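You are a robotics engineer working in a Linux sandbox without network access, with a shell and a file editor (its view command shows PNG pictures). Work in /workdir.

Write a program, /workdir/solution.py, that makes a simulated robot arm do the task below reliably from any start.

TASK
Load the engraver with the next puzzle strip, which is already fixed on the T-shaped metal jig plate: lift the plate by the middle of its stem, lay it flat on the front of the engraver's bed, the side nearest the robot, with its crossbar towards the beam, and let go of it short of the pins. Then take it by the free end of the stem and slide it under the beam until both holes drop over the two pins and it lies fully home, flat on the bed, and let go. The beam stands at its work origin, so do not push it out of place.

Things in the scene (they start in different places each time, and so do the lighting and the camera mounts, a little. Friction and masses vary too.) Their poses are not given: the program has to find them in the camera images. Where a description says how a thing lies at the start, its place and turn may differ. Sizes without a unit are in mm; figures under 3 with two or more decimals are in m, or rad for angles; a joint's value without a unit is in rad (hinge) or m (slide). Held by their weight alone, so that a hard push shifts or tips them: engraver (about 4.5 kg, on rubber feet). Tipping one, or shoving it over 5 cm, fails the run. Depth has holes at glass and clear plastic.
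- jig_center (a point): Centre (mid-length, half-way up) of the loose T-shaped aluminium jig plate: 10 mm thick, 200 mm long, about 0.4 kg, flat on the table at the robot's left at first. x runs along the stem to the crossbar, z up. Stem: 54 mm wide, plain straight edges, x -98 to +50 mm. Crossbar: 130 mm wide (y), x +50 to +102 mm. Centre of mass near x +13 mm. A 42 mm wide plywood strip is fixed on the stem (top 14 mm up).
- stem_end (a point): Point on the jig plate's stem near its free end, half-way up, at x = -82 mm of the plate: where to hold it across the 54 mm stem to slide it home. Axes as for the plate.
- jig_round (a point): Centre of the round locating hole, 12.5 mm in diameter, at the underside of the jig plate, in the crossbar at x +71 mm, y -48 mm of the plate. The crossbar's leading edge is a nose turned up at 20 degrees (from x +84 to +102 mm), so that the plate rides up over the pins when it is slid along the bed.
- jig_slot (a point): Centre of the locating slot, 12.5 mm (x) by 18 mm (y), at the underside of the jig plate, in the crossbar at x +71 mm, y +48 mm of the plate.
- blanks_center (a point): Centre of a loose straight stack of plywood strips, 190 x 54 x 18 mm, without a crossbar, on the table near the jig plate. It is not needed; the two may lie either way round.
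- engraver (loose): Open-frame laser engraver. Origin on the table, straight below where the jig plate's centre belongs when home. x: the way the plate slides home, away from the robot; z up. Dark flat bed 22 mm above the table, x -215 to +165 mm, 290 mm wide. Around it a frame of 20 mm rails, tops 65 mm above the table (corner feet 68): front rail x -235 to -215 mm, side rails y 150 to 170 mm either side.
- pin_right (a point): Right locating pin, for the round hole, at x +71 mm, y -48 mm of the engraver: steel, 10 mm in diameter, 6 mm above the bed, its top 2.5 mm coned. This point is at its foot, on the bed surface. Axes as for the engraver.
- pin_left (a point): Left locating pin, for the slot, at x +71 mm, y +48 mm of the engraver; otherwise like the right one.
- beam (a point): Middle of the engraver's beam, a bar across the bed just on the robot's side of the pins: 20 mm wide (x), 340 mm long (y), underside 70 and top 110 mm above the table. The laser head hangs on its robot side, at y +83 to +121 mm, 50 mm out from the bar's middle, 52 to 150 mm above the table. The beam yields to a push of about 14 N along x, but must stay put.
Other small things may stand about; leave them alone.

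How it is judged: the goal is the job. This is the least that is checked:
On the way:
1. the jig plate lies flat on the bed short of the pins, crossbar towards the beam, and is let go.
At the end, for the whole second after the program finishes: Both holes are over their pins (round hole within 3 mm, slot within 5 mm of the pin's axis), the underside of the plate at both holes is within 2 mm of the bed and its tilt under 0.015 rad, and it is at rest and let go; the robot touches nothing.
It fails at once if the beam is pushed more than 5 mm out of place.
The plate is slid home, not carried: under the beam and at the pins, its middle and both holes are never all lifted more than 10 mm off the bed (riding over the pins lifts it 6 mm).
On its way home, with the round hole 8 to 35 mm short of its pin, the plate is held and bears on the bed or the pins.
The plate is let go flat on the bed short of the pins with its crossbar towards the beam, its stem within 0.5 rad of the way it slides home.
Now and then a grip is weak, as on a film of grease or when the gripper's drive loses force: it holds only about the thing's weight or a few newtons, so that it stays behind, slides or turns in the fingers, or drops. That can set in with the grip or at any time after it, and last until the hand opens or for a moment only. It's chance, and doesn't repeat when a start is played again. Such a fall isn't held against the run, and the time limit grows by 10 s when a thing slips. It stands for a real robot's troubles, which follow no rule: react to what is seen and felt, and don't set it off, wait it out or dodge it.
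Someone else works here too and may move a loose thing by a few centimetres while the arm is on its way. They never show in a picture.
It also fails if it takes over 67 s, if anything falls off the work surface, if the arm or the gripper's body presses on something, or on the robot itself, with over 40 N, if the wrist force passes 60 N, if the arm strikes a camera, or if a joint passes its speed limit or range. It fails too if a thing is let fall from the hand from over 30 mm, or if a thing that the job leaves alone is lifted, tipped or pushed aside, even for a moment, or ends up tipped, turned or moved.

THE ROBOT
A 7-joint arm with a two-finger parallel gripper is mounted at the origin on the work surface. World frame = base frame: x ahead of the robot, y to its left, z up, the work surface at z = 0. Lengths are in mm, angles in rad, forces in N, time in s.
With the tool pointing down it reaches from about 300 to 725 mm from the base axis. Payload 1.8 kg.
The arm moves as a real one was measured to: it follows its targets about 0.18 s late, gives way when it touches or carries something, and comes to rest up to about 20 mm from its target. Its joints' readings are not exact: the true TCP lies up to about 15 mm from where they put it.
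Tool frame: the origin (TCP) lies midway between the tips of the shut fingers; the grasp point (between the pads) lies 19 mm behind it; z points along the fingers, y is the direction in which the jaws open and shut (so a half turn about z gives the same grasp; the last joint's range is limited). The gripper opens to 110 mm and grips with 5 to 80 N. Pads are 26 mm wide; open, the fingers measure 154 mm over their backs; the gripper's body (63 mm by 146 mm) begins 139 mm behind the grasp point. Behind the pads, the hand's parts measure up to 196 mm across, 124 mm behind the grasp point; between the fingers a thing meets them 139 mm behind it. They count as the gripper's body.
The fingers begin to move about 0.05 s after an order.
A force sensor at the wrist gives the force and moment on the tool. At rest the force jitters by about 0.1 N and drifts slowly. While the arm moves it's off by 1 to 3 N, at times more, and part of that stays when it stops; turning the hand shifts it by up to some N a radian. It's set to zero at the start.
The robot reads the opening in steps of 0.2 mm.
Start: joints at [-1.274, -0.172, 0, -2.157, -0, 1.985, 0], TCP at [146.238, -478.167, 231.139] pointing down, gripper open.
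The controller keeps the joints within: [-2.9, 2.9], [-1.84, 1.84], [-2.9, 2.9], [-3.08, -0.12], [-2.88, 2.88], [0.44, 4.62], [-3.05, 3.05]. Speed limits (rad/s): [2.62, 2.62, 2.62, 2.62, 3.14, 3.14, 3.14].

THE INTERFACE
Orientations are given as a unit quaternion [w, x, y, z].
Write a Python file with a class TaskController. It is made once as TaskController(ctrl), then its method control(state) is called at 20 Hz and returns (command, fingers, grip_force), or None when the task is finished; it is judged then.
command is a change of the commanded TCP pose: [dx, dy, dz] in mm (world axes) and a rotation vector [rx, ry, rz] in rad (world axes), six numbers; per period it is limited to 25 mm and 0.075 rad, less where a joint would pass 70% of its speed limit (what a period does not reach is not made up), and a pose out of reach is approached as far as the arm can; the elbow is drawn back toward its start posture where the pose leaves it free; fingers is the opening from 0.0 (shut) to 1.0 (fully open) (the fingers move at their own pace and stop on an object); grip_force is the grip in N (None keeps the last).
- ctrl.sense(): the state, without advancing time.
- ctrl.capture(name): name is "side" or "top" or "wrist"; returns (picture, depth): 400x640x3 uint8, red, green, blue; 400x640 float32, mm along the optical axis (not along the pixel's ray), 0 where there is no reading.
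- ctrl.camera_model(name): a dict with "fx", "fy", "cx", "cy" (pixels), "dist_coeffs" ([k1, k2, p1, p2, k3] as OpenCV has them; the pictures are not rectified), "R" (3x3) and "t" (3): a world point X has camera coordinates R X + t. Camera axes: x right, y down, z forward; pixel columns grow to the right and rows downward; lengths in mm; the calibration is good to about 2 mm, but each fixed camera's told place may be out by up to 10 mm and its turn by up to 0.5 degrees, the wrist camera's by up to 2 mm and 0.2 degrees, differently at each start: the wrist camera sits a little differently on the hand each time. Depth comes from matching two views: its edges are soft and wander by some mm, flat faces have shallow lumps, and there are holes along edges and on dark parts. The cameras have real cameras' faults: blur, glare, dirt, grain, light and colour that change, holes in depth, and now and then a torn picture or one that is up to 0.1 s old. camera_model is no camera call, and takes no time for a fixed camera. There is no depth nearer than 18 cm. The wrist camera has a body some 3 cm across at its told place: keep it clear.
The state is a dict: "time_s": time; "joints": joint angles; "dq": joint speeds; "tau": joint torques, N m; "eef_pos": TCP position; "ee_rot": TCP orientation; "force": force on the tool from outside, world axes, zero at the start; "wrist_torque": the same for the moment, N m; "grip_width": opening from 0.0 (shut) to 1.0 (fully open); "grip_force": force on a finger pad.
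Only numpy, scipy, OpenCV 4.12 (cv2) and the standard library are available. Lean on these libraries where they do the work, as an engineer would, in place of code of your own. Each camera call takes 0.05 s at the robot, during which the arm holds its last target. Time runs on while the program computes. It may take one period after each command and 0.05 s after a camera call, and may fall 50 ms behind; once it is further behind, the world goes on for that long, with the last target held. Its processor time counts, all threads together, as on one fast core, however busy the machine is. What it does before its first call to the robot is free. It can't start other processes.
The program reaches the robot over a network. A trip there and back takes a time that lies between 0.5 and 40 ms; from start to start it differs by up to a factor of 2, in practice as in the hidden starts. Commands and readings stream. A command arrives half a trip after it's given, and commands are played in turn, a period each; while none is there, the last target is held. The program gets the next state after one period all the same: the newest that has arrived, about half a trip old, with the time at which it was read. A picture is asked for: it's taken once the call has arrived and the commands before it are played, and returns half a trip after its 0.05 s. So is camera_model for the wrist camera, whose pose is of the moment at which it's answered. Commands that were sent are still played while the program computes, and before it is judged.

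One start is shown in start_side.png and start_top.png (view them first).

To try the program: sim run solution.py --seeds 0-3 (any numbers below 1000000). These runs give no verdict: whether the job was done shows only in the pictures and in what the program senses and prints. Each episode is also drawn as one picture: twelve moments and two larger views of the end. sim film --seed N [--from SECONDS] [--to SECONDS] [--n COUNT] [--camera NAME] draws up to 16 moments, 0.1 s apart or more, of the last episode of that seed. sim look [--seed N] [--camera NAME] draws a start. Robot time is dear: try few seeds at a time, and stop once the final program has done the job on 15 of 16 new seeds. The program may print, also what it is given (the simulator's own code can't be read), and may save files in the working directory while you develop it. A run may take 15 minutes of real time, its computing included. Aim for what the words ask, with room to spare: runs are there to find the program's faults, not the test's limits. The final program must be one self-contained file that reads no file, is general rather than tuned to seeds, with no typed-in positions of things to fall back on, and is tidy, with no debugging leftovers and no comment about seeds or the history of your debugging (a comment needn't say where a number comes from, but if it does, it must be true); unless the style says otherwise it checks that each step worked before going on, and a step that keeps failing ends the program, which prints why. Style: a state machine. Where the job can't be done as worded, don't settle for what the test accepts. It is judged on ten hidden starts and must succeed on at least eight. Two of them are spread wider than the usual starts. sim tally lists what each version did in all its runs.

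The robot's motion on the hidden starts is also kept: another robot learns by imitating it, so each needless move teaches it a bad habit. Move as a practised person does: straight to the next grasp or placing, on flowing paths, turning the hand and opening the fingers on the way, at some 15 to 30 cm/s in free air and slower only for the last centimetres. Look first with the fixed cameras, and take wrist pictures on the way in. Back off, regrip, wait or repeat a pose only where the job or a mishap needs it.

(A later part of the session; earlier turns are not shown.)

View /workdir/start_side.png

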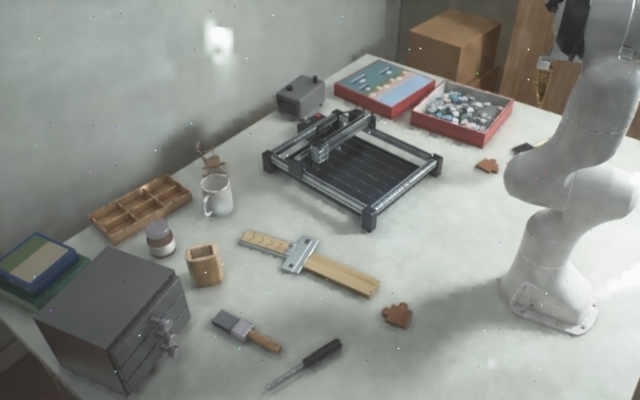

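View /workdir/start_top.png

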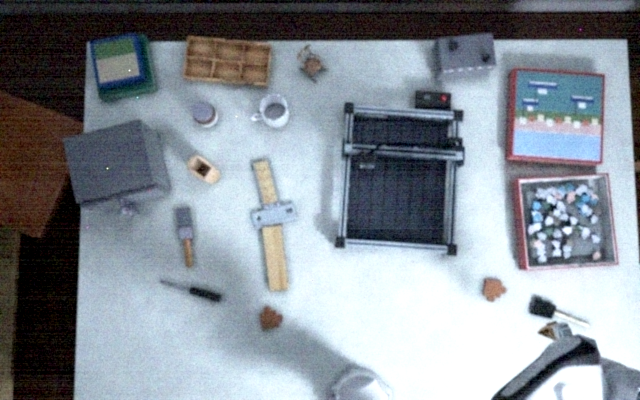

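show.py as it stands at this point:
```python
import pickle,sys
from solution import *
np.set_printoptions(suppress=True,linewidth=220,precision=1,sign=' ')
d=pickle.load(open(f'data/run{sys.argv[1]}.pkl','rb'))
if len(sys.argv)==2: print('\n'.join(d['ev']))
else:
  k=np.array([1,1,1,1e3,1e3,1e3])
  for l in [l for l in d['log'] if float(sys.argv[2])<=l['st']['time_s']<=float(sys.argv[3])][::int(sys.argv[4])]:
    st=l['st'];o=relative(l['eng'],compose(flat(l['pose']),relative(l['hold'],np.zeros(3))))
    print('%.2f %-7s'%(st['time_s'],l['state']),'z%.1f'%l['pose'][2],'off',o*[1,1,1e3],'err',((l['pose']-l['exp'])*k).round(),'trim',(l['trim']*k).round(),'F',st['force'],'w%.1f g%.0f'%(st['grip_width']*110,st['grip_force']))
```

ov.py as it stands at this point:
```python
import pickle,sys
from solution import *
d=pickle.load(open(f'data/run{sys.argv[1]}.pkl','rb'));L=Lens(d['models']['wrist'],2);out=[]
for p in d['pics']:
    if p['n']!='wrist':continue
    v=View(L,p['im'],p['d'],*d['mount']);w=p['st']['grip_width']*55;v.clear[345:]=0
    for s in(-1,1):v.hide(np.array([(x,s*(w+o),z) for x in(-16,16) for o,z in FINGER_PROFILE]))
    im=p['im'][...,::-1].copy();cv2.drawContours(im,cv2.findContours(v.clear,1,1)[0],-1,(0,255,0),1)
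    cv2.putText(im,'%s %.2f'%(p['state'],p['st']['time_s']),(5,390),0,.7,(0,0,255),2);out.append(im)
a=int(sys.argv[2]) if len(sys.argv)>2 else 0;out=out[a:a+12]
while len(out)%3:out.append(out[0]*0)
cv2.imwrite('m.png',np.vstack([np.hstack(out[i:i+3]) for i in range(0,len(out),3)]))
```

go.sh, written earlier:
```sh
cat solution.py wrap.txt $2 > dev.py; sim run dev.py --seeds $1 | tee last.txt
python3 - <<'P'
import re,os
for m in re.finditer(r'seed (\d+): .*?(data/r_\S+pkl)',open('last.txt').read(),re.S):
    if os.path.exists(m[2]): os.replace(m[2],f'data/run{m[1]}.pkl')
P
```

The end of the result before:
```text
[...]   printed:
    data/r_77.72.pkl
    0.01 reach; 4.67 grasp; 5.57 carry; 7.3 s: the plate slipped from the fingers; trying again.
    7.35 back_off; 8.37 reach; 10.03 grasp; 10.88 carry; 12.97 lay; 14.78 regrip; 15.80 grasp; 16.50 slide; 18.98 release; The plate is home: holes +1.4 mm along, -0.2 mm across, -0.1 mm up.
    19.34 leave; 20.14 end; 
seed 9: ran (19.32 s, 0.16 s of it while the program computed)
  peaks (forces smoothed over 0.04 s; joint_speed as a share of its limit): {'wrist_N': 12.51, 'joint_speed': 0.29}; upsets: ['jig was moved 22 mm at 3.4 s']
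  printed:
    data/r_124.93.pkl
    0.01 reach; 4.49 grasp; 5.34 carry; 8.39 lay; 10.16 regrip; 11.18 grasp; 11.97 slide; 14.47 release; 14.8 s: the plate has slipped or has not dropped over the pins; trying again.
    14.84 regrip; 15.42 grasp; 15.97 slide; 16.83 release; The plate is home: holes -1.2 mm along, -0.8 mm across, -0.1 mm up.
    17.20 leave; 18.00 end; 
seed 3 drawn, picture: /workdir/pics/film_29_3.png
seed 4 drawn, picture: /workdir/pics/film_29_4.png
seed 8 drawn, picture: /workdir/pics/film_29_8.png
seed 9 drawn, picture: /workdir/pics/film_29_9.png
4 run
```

```bash
cd /workdir; cat > h3.txt <<'E'
def HOOK(s,r):
    c,f,g=r; k=int(s.models['top']['t'][0]); nm=s.running.__name__; d=s.__dict__.setdefault('h',{}); t=s.arm.time
    d.setdefault(nm,t); first=not s.setbacks; y=relative(s.engraver,flat(s.arm.pose))[1]
    if k==116 and first and nm=='carry' and y<235: f=.7
    if k==113 and first and nm=='carry' and y<165: f=.7
    if k==77 and first and nm=='carry' and y<100: f=.7; s.back_off=s.stand_back; d['o']=1
    if k==77 and nm=='stand_back': s.arm.opening=86; s.arm.push=np.zeros(3); s.__dict__.pop('back_off',0)
    if k==124 and nm=='reach' and s.arm.time_left()<1.0 and 'e' not in d:
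        d['e']=1; s.plate=s.plate+[30,28,.2]; s.arm.shift([30,28,0,0,0,.2],.45)
    return c,f,g
E
bash go.sh 4,5,8,9 h3.txt
```

```text
seed 4: ran (31.05 s, 0.14 s of it while the program computed)
  peaks (forces smoothed over 0.04 s; joint_speed as a share of its limit): {'wrist_N': 10.65, 'joint_speed': 0.33}
  printed:
    data/r_116.32.pkl
    0.01 reach; 4.65 grasp; 5.55 carry; 7.6 s: the plate slipped from the fingers; trying again.
    7.62 back_off; 8.64 reach; 10.32 grasp; 11.17 carry; 12.4 s: the plate tipped in the fingers; trying again.
    12.38 put_back; 16.44 back_off; 17.45 reach; 19.12 grasp; 19.98 carry; 22.17 lay; 24.43 regrip; 25.44 grasp; 26.14 slide; 28.57 release; The plate is home: holes +1.3 mm along, +0.1 mm across, -0.2 mm up.
    28.94 leave; 29.74 end; 
seed 5: ran (27.25 s, 0.53 s of it while the program computed)
  peaks (forces smoothed over 0.04 s; joint_speed as a share of its limit): {'wrist_N': 7.54, 'joint_speed': 0.43}
  printed:
    data/r_113.40.pkl
    0.06 reach; 4.78 grasp; 5.68 carry; 7.8 s: the plate slipped from the fingers; trying again.
    7.82 back_off; 8.95 stand_back; 11.80 reach; 15.33 grasp; 16.23 carry; 18.23 lay; 20.40 regrip; 21.42 grasp; 22.12 slide; 24.77 release; The plate is home: holes +0.6 mm along, +0.8 mm across, -0.2 mm up.
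    25.13 leave; 25.93 end; 
seed 8: ran (20.57 s, 0.33 s of it while the program computed)
  peaks (forces smoothed over 0.04 s; joint_speed as a share of its limit): {'wrist_N': 11.95, 'joint_speed': 0.31}; upsets: ['jig was moved 16 mm at 3.6 s']
  printed:
    data/r_77.72.pkl
    0.01 reach; 4.67 grasp; 5.57 carry; 8.3 s: the plate slipped from the fingers; trying again.
    8.30 stand_back; 10.45 reach; 13.65 grasp; 14.90 slide; 18.09 release; The plate is home: holes +2.1 mm along, -0.1 mm across, -0.2 mm up.
    18.46 leave; 19.26 end; 
seed 9: ran (18.18 s, 0.16 s of it while the program computed)
  peaks (forces smoothed over 0.04 s; joint_speed as a share of its limit): {'wrist_N': 9.35, 'joint_speed': 0.29}; upsets: ['jig was moved 22 mm at 3.4 s']
  printed:
    data/r_124.93.pkl
    0.01 reach; 5.26 grasp; 6.51 carry; 9.56 lay; 11.32 regrip; 12.34 grasp; 13.14 slide; 15.69 release; The plate is home: holes +1.4 mm along, +0.5 mm across, -0.1 mm up.
    16.07 leave; 16.87 end; 
seed 4 drawn, picture: /workdir/pics/film_33_4.png
seed 5 drawn, picture: /workdir/pics/film_33_5.png
seed 8 drawn, picture: /workdir/pics/film_33_8.png
seed 9 drawn, picture: /workdir/pics/film_33_9.png
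4 run
```

```bash
cd /workdir; python3 show.py 4 11 16.5 3| cut -c1-25,50-; python3 show.py 8 13.5 15 2; python3 show.py 9 12.2 13.2 1;  python3 show.py 9 5.2 8.2 2 | cut -c1-25,50-; python3 ov.py 4 5
```

View /workdir/m.png

View /workdir/pics/film_33_5.png

```text
11.02 grasp   z4.0 off [  [ 0.  0.  1. -0.  1. -1.] trim [ 1. -0. -1. -4. -3.  4.] F [ 0.9  0.5  0.6] w63.2 g0
11.17 carry   z4.0 off [  [ 0. -0.  1. -0.  1. -1.] trim [ 1. -0. -1. -4. -3.  4.] F [ 0.1  0.2  0.9] w50.8 g60
11.32 carry   z4.2 off [  [ 1. -0.  1. -0.  0. -1.] trim [ 1. -0. -1. -4. -3.  5.] F [ 0.   0.3 -4. ] w50.8 g60
11.47 carry   z8.5 off [  [-0. -2.  0. -3.  4. -1.] trim [ 1.  0. -2. -3. -4.  5.] F [ 0.6  0.3 -6.1] w50.8 g60
11.62 carry   z37.4 off [r [ 2. -4. -0. -5.  9.  3.] trim [ 1.  1. -2. -2. -6.  4.] F [-0.4  0.2 -6.4] w50.8 g60
11.82 carry   z66.7 off [r [ 2. -3.  1. -2.  9.  0.] trim [ 0.  2. -2. -1. -9.  4.] F [  0.7   0.7 -10.8] w50.8 g60
11.97 carry   z103.3 off rr [ 3.  0. -5.  0.  4. -3.] trim [ -1.   3.  -1.  -1. -11.   5.] F [ 2.6  1.3 -4.5] w50.8 g60
12.12 carry   z145.9 off rr [  3.   1.  -1.   1.  -8. -11.] trim [ -2.   2.  -0.  -1. -10.   7.] F [ 0.6  1.7 -3.7] w50.8 g60
12.28 carry   z177.5 off rr [  2.   1.   3.   3. -16. -12.] trim [-2.  2. -0. -2. -6. 11.] F [ 1.1  2.3 -2.4] w50.8 g60
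12.49 put_back z194.0 off [ -1.  -0.   4.   5. -16. -16.] trim [-2.  2. -2. -3. -1. 14.] F [-0.  -2.7 -3.8] w50.8 g60
12.64 put_back z193.5 off [ -3.   2.   2.   4. -10.  23.] trim [-2.  2. -2. -4.  3. 13.] F [-0.1 -2.7 -3.8] w50.8 g60
12.79 put_back z187.5 off [-5.  6. -0.  3. -1. 34.] trim [-1.  0. -3. -5.  4.  4.] F [ 1.  -0.1 -3.4] w50.8 g60
12.94 put_back z175.1 offerr [-5.  2. -2.  1.  2. 26.] trim [ 1. -1. -2. -6.  4. -5.] F [-0.  -1.3 -4.7] w50.8 g60
13.09 put_back z158.9 offerr [-4. -3. -2. -1.  4. 10.] trim [  2.  -0.  -2.  -6.   3. -10.] F [ 0.6  0.7 -4.2] w50.8 g60
13.24 put_back z142.0 offerr [-2. -6. -1. -3.  6. -8.] trim [ 3.  1. -1. -5.  1. -9.] F [ 0.3  1.8 -5. ] w50.8 g60
13.39 put_back z127.2 offerr [ -1.  -6.  -1.  -3.   7. -19.] trim [ 3.  3. -1. -4. -1. -5.] F [-0.1  2.1 -4.9] w50.8 g60
13.54 put_back z117.3 offerr [ -0.  -4.  -0.  -3.   8. -17.] trim [ 3.  5. -1. -3. -3.  1.] F [ 0.9  0.8 -5.2] w50.8 g60
13.69 put_back z113.3 offerr [ 1. -1. -0. -2.  5. -9.] trim [ 3.  5. -1. -2. -5.  4.] F [ 0.6  0.9 -4.6] w50.8 g60
13.84 put_back z112.4 offerr [ 1.  1.  0. -1.  1. -5.] trim [ 3.  5. -1. -2. -6.  6.] F [ 0.9  0.2 -4.1] w50.8 g60
13.99 put_back z109.7 offerr [ 1.  1.  1.  0. -2. -5.] trim [ 3.  5. -1. -2. -6.  8.] F [ 0.6  0.5 -3.8] w50.8 g60
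14.14 put_back z103.9 offerr [ 0.  1.  0.  1. -2. -4.] trim [ 2.  5. -1. -2. -5.  9.] F [ 0.9  0.8 -4.1] w50.8 g60
14.29 put_back z96.3 off rr [-0.  1. -0.  1. -1. -3.] trim [ 3.  4. -1. -3. -4. 10.] F [ 0.1  0.  -4.8] w50.8 g60
14.44 put_back z88.4 off rr [-1.  2. -0.  1.  1. -2.] trim [ 3.  4. -1. -3. -5. 11.] F [ 0.8 -0.4 -3.8] w50.8 g60
14.59 put_back z80.7 off rr [-1.  2. -0.  2.  2. -2.] trim [ 3.  3. -1. -4. -5. 12.] F [ 0.1 -0.  -4. ] w50.8 g60
14.74 put_back z73.0 off rr [-0.  2. -0.  1.  1.  1.] trim [ 3.  3. -1. -4. -5. 12.] F [ 0.2 -0.  -4.4] w50.8 g60
14.89 put_back z65.3 off rr [-0.  2. -0.  0.  1.  3.] trim [ 3.  2. -0. -4. -6. 11.] F [ 0.8  0.2 -5.2] w50.8 g60
15.04 put_back z57.7 off rr [-0.  2. -0.  1.  1.  4.] trim [ 3.  2. -0. -4. -6. 10.] F [ 0.5 -0.1 -4.3] w50.8 g60
15.19 put_back z50.0 off rr [-0.  2.  0.  0.  0.  6.] trim [ 4.  1. -0. -4. -6.  8.] F [ 0.6  0.2 -4.7] w50.8 g60
15.34 put_back z42.3 off rr [-0.  2.  0.  0.  0.  7.] trim [ 4.  0. -0. -4. -6.  6.] F [ 1.  -0.1 -4.3] w50.8 g60
15.49 put_back z34.5 off rr [-0.  1.  0.  0.  0.  7.] trim [ 4. -0. -0. -4. -6.  4.] F [ 0.5  0.7 -4.2] w50.8 g60
15.64 put_back z26.8 off rr [ 0.  1.  0. -0.  0.  7.] trim [ 4. -0. -0. -4. -6.  2.] F [ 0.6  0.1 -4. ] w50.8 g60
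15.79 put_back z19.9 off rr [ 1.  1.  1. -0. -1.  5.] trim [ 3. -0. -1. -4. -6.  0.] F [ 0.   0.4 -2.7] w50.8 g60
15.94 put_back z13.9 off rr [ 2.  1.  3.  1. -2.  4.] trim [ 3. -1. -1. -4. -6. -1.] F [ 0.4  0.6 -2.2] w50.8 g60
16.09 put_back z8.5 off [r [ 2.  1.  4.  1. -3.  3.] trim [ 2. -1. -2. -5. -5. -2.] F [ 0.1  0.6 -1.8] w50.8 g60
16.24 put_back z7.6 off [r [ 3.  1.  7.  2. -5.  3.] trim [ 2. -1. -4. -5. -3. -3.] F [-1.9  0.5  3.2] w51.8 g15
16.39 put_back z7.3 off [r [ 0.  0. -0.  0. -1. -0.] trim [ 2. -1. -2. -5. -5. -2.] F [ 0.2  0.4  0.2] w58.5 g0
13.54 reach   z60.7 off [-106.9   36.1  273.9] err [ 2.  2. -1.  4. -2. -2.] trim [ 2.  1. -2.  3.  1.  0.] F [ 1.2 -0.4  0. ] w86.1 g0
13.70 grasp   z56.5 off [-108.7   33.7  269.4] err [ 1.  2. -2.  3. -2.  1.] trim [ 1.  0. -1.  2.  2.  0.] F [ 0.6  0.4 -0.3] w86.1 g0
13.80 grasp   z53.7 off [-108.3   33.7  270.7] err [ 1.  2. -1.  2. -3.  2.] trim [ 1.  0. -1.  2.  2.  0.] F [ 1.3  0.7  0.7] w86.1 g0
13.90 grasp   z48.5 off [-107.3   33.5  269.9] err [ 2.  1. -0.  1. -6. -0.] trim [ 1. -0. -1.  1.  3. -0.] F [ 1.1  0.8  0.8] w86.1 g0
14.00 grasp   z40.6 off [-106.8   33.   268.1] err [ 2. -0.  1.  1. -7. -4.] trim [ 0. -0. -1.  1.  5.  1.] F [ 1.7  0.4  0.7] w86.1 g1
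14.10 grasp   z33.9 off [-106.1   32.5  269.6] err [ 2. -1.  3.  0. -6. -4.] trim [ 0. -0. -2.  1.  6.  2.] F [ 1.9  0.4  0.1] w86.1 g1
14.20 grasp   z30.8 off [-105.6   32.8  272. ] err [ 2. -1.  3. -0. -6. -2.] trim [-0.  0. -2.  1.  7.  2.] F [ 2.3 -0.5  0.5] w86.1 g1
14.30 grasp   z30.3 off [-105.5   33.4  273. ] err [ 3. -1.  3.  0. -6. -1.] trim [-1.  0. -3.  1.  9.  2.] F [ 2.5 -0.6  0.8] w86.1 g1
14.40 grasp   z30.3 off [-105.5   33.4  273. ] err [ 3. -1.  3.  0. -6. -1.] trim [-2.  1. -4.  1. 10.  3.] F [ 2.5 -0.8  0.2] w86.1 g1
14.50 grasp   z30.3 off [-105.5   33.4  272.9] err [ 3. -1.  3.  1. -6. -1.] trim [-2.  1. -4.  1. 11.  3.] F [ 2.6 -0.7  0.2] w86.1 g1
14.60 grasp   z30.2 off [-105.6   33.5  273.5] err [ 3. -1.  3.  1. -6. -1.] trim [-3.  1. -5.  1. 12.  3.] F [ 2.9 -0.8  0.8] w86.1 g1
14.70 grasp   z30.1 off [-105.7   33.8  274.5] err [ 3. -1.  3.  0. -6.  0.] trim [-3.  1. -5.  1. 13.  3.] F [ 0.8  0.2  0.4] w79.1 g0
14.80 grasp   z28.9 off [-106.7   34.7  277.5] err [ 2.  0.  2.  1. -3.  3.] trim [-3.  1. -6.  0. 14.  3.] F [ 0.8  0.3  6. ] w51.5 g15
14.90 slide   z28.9 off [-108.3   34.3  278.2] err [ 2.  0.  2.  1. -3.  4.] trim [-4.  1. -6.  0. 15.  2.] F [ 0.6  0.5  4.5] w51.5 g15
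15.00 slide   z28.9 off [-108.3   34.3  277.8] err [ 2.  0.  2.  1. -3.  4.] trim [-4.  1. -7.  0. 15.  1.] F [ 0.8  0.1  4.6] w51.3 g30
12.22 regrip  z35.1 off [-89.1   1.   -3.8] err [ 3.  2.  2.  2. -3. -4.] trim [-2.  3. -1. -0.  4.  1.] F [-0.4 -0.4 -0.1] w86.1 g0
12.34 grasp   z34.7 off [-94.3  -1.6  -9.6] err [ 2.  2.  2.  2. -2. -3.] trim [-2.  3. -1. -1.  4.  1.] F [-0.1  0.5 -0.2] w86.1 g0
12.39 grasp   z34.2 off [-94.8  -1.   -8.8] err [ 2.  3.  1.  3. -1. -2.] trim [-2.  2. -1. -1.  4.  2.] F [-0.1  0.5 -0.1] w86.1 g0
12.44 grasp   z34.0 off [-95.2  -0.7  -8.5] err [ 1.  3.  1.  3. -1. -2.] trim [-2.  2. -1. -1.  5.  2.] F [-0.1  0.2 -0.1] w86.1 g0
12.49 grasp   z33.6 off [-95.7  -0.9  -8.1] err [ 1.  3.  1.  3.  0. -2.] trim [-2.  2. -1. -1.  5.  2.] F [ 0.   0.6  0.2] w86.1 g0
12.54 grasp   z32.9 off [-96.4  -1.7  -5.3] err [ 0.  2.  1.  2.  0.  0.] trim [-2.  1. -1. -2.  5.  2.] F [ 0.3  0.4  0.3] w86.1 g0
12.59 grasp   z31.7 off [-97.2  -3.   -3. ] err [-1.  1.  1.  2. -0.  1.] trim [-2.  1. -1. -2.  5.  2.] F [ 0.1  0.4  0. ] w86.1 g0
12.64 grasp   z30.3 off [-98.2  -4.6  -1.6] err [-2. -0.  1.  1.  0.  1.] trim [-2.  1. -1. -2.  5.  2.] F [-0.3  0.3 -0.5] w86.1 g0
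12.69 grasp   z29.2 off [-99.3  -6.2  -1.2] err [-3. -2.  1.  1.  2.  1.] trim [-2.  2. -2. -2.  4.  2.] F [ 0.  -0.4 -0.3] w86.1 g0
12.74 grasp   z28.5 off [-100.    -7.3   -2.7] err [-4. -3.  1.  1.  3. -1.] trim [-1.  2. -2. -2.  4.  2.] F [-0.3 -0.9 -0.6] w86.1 g0
12.79 grasp   z28.4 off [-100.    -7.2   -2.6] err [-4. -3.  1.  1.  4. -1.] trim [-1.  2. -2. -2.  4.  2.] F [-0.7 -0.9 -0.8] w86.1 g0
12.84 grasp   z28.4 off [-99.7  -5.9  -0.2] err [-3. -2.  1.  1.  3.  1.] trim [-1.  2. -2. -2.  3.  2.] F [-0.1 -0.3 -0. ] w86.1 g0
12.89 grasp   z28.4 off [-99.2  -4.1   2.9] err [-3. -0.  1.  1.  3.  4.] trim [-0.  2. -2. -2.  3.  1.] F [-0.3 -0.1  0. ] w86.1 g0
12.94 grasp   z28.4 off [-98.7  -2.2   5.5] err [-2.  2.  1.  1.  3.  7.] trim [-0.  2. -2. -3.  3.  1.] F [-0.4 -0.  -0.2] w81.1 g0
12.99 grasp   z28.4 off [-98.2  -0.6   7.3] err [-1.  3.  1.  1.  3.  9.] trim [ 0.  2. -2. -3.  2. -0.] F [ 0.   0.   0.2] w66.2 g0
13.04 grasp   z28.4 off [-97.9   0.4   8.1] err [-1.  4.  1.  1.  3.  9.] trim [ 0.  2. -2. -3.  2. -1.] F [-0.2  1.  -0.7] w51.8 g15
13.09 grasp   z28.4 off [-97.8   0.7   8.4] err [-1.  4.  1.  1.  3. 10.] trim [ 0.  1. -2. -3.  2. -2.] F [-0.3  0.2 -0.3] w51.8 g15
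13.14 slide   z28.4 off [-96.6   0.6   8.1] err [-1.  4.  1.  1.  3.  9.] trim [ 0.  1. -2. -3.  1. -3.] F [-0.3  0.5 -0.3] w51.8 g15
13.19 slide   z28.4 off [-96.7   0.3   7.5] err [-1.  4.  1.  1.  3.  9.] trim [ 0.  0. -2. -3.  1. -4.] F [-0.3  0.2 -0.2] w51.8 g15
5.26 grasp   z32.4 off [- [ 4.  1.  3. -2. -9. 14.] trim [ 0.  0.  1. -1. -5. -1.] F [-0.5 -0.  -0.3] w86.1 g0
5.36 grasp   z31.7 off [- [ 3.  1.  3. -2. -6. 10.] trim [-0. -0.  1. -1. -4. -3.] F [ 0.   0.2 -0.1] w86.1 g0
5.46 grasp   z29.6 off [- [ 2. -1.  2. -2. -5.  6.] trim [-1. -0.  0. -0. -3. -5.] F [ 0.4 -0.6  0.8] w86.1 g0
5.56 grasp   z23.2 off [- [ 0. -1.  2. -1. -6. -0.] trim [-1.  0. -0.  0. -2. -5.] F [-0.2 -0.3  0.4] w86.1 g0
5.66 grasp   z14.5 off [- [-2. -1.  1. -2. -3. -3.] trim [-1.  0. -0.  0. -1. -5.] F [-1.3 -0.6 -0.6] w86.1 g0
5.76 grasp   z7.9 off [-2[-4. -1.  1. -3.  3. -3.] trim [ 0.  0. -1.  1. -1. -4.] F [-0.5 -0.1 -0.6] w86.1 g0
5.86 grasp   z5.3 off [-2[-5. -2.  0. -5.  6. -6.] trim [ 1.  1. -1.  2. -2. -3.] F [-0.7  0.2 -0.8] w86.1 g0
5.96 grasp   z5.1 off [-2[-3. -4. -0. -5.  6. -9.] trim [ 2.  1. -1.  3. -4. -1.] F [-0.3 -0.2 -0.4] w86.1 g0
6.06 grasp   z5.5 off [-2[ -1.  -5.   0.  -5.   4. -10.] trim [ 2.  2. -1.  4. -5.  1.] F [-0.1 -0.3 -0.1] w86.1 g0
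6.16 grasp   z5.8 off [-2[ -0.  -5.   1.  -4.   2. -10.] trim [ 2.  3. -1.  5. -5.  3.] F [-0.3 -0.3 -0.3] w86.1 g0
6.26 grasp   z6.0 off [-2[-0. -3.  1. -3.  0. -7.] trim [ 2.  4. -1.  6. -5.  4.] F [-0.3  0.1 -0.2] w86.1 g0
6.36 grasp   z6.1 off [-2[-1. -2.  1. -4. -0. -4.] trim [ 2.  5. -1.  6. -5.  5.] F [-0.8  0.2 -0.2] w66.2 g0
6.46 grasp   z6.1 off [-2[-1. -2.  1. -4. -1. -2.] trim [ 2.  5. -1.  7. -5.  6.] F [-0.8 -0.2 -0.1] w50.5 g60
6.56 carry   z6.1 off [-2[-1. -2.  1. -3. -0. -1.] trim [ 3.  5. -1.  8. -5.  6.] F [-0.9 -0.   0. ] w50.5 g60
6.66 carry   z6.4 off [-2[-0. -1.  1. -1. -0. -1.] trim [ 3.  6. -2.  8. -5.  6.] F [-1.4 -0.3 -3.7] w50.5 g60
6.76 carry   z8.8 off [-2[ 1.  0.  1.  3.  1.  1.] trim [ 2.  6. -2.  8. -5.  6.] F [-0.5 -0.2 -4.7] w50.5 g60
6.86 carry   z15.5 off [- [ 3.  2.  1.  4.  4.  3.] trim [ 2.  5. -2.  7. -6.  6.] F [-0.2  0.  -4.9] w50.5 g60
6.96 carry   z28.4 off [- [ 5.  2.  0.  4.  6.  4.] trim [ 1.  5. -2.  6. -7.  5.] F [-0.4 -0.6 -4.7] w50.5 g60
7.12 carry   z64.2 off [- [ 7.  2.  2.  1.  3.  3.] trim [-0.  4. -2.  6. -8.  4.] F [-0.2 -0.6 -4. ] w50.5 g60
7.22 carry   z88.1 off [- [ 7.  3.  7.  3. -4.  2.] trim [-2.  4. -4.  5. -7.  4.] F [ 0.1  0.8 -3.9] w50.5 g60
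7.33 carry   z111.5 off [r [ 6.  2.  3.  4. -5.  1.] trim [-3.  3. -4.  4. -6.  3.] F [-1.   0.1 -2.8] w50.5 g60
7.42 carry   z134.9 off [r [ 4.  1. -1.  4. -6. -5.] trim [-4.  3. -4.  3. -5.  4.] F [-1.8  0.7 -2.8] w50.5 g60
7.53 carry   z155.9 off [r [ 1.  2. -3.  4. -7. -7.] trim [-4.  3. -4.  3. -3.  5.] F [-1.7 -0.2 -3.9] w50.5 g60
7.62 carry   z172.6 off [r [-0.  2. -2.  5. -9. -5.] trim [-4.  2. -3.  2. -2.  6.] F [-2.   1.4 -2.8] w50.5 g60
7.72 carry   z188.8 off [r [ -2.   4.   1.   6. -11.   3.] trim [-4.  2. -3.  1.  0.  7.] F [-1.   0.3 -2.1] w50.5 g60
7.89 carry   z192.0 off [r [ -2.  -1.   2.   8. -10.  -9.] trim [-4.  2. -4. -1.  2.  8.] F [-0.5 -0.8 -4.5] w50.5 g60
7.99 carry   z192.5 off [r [-4.  2.  2.  9. -7. 12.] trim [-3.  2. -4. -3.  4.  7.] F [-0.9  1.1 -3.4] w50.5 g60
8.09 carry   z192.2 off [r [-5.  6.  2.  9. -4. 20.] trim [-2.  1. -5. -4.  5.  3.] F [-1.2  0.6 -3.1] w50.5 g60
8.19 carry   z191.8 off [r [-5.  6.  2.  7. -3. 16.] trim [-1. -1. -5. -6.  5. -0.] F [ 0.9 -1.3 -4.5] w50.5 g60
```

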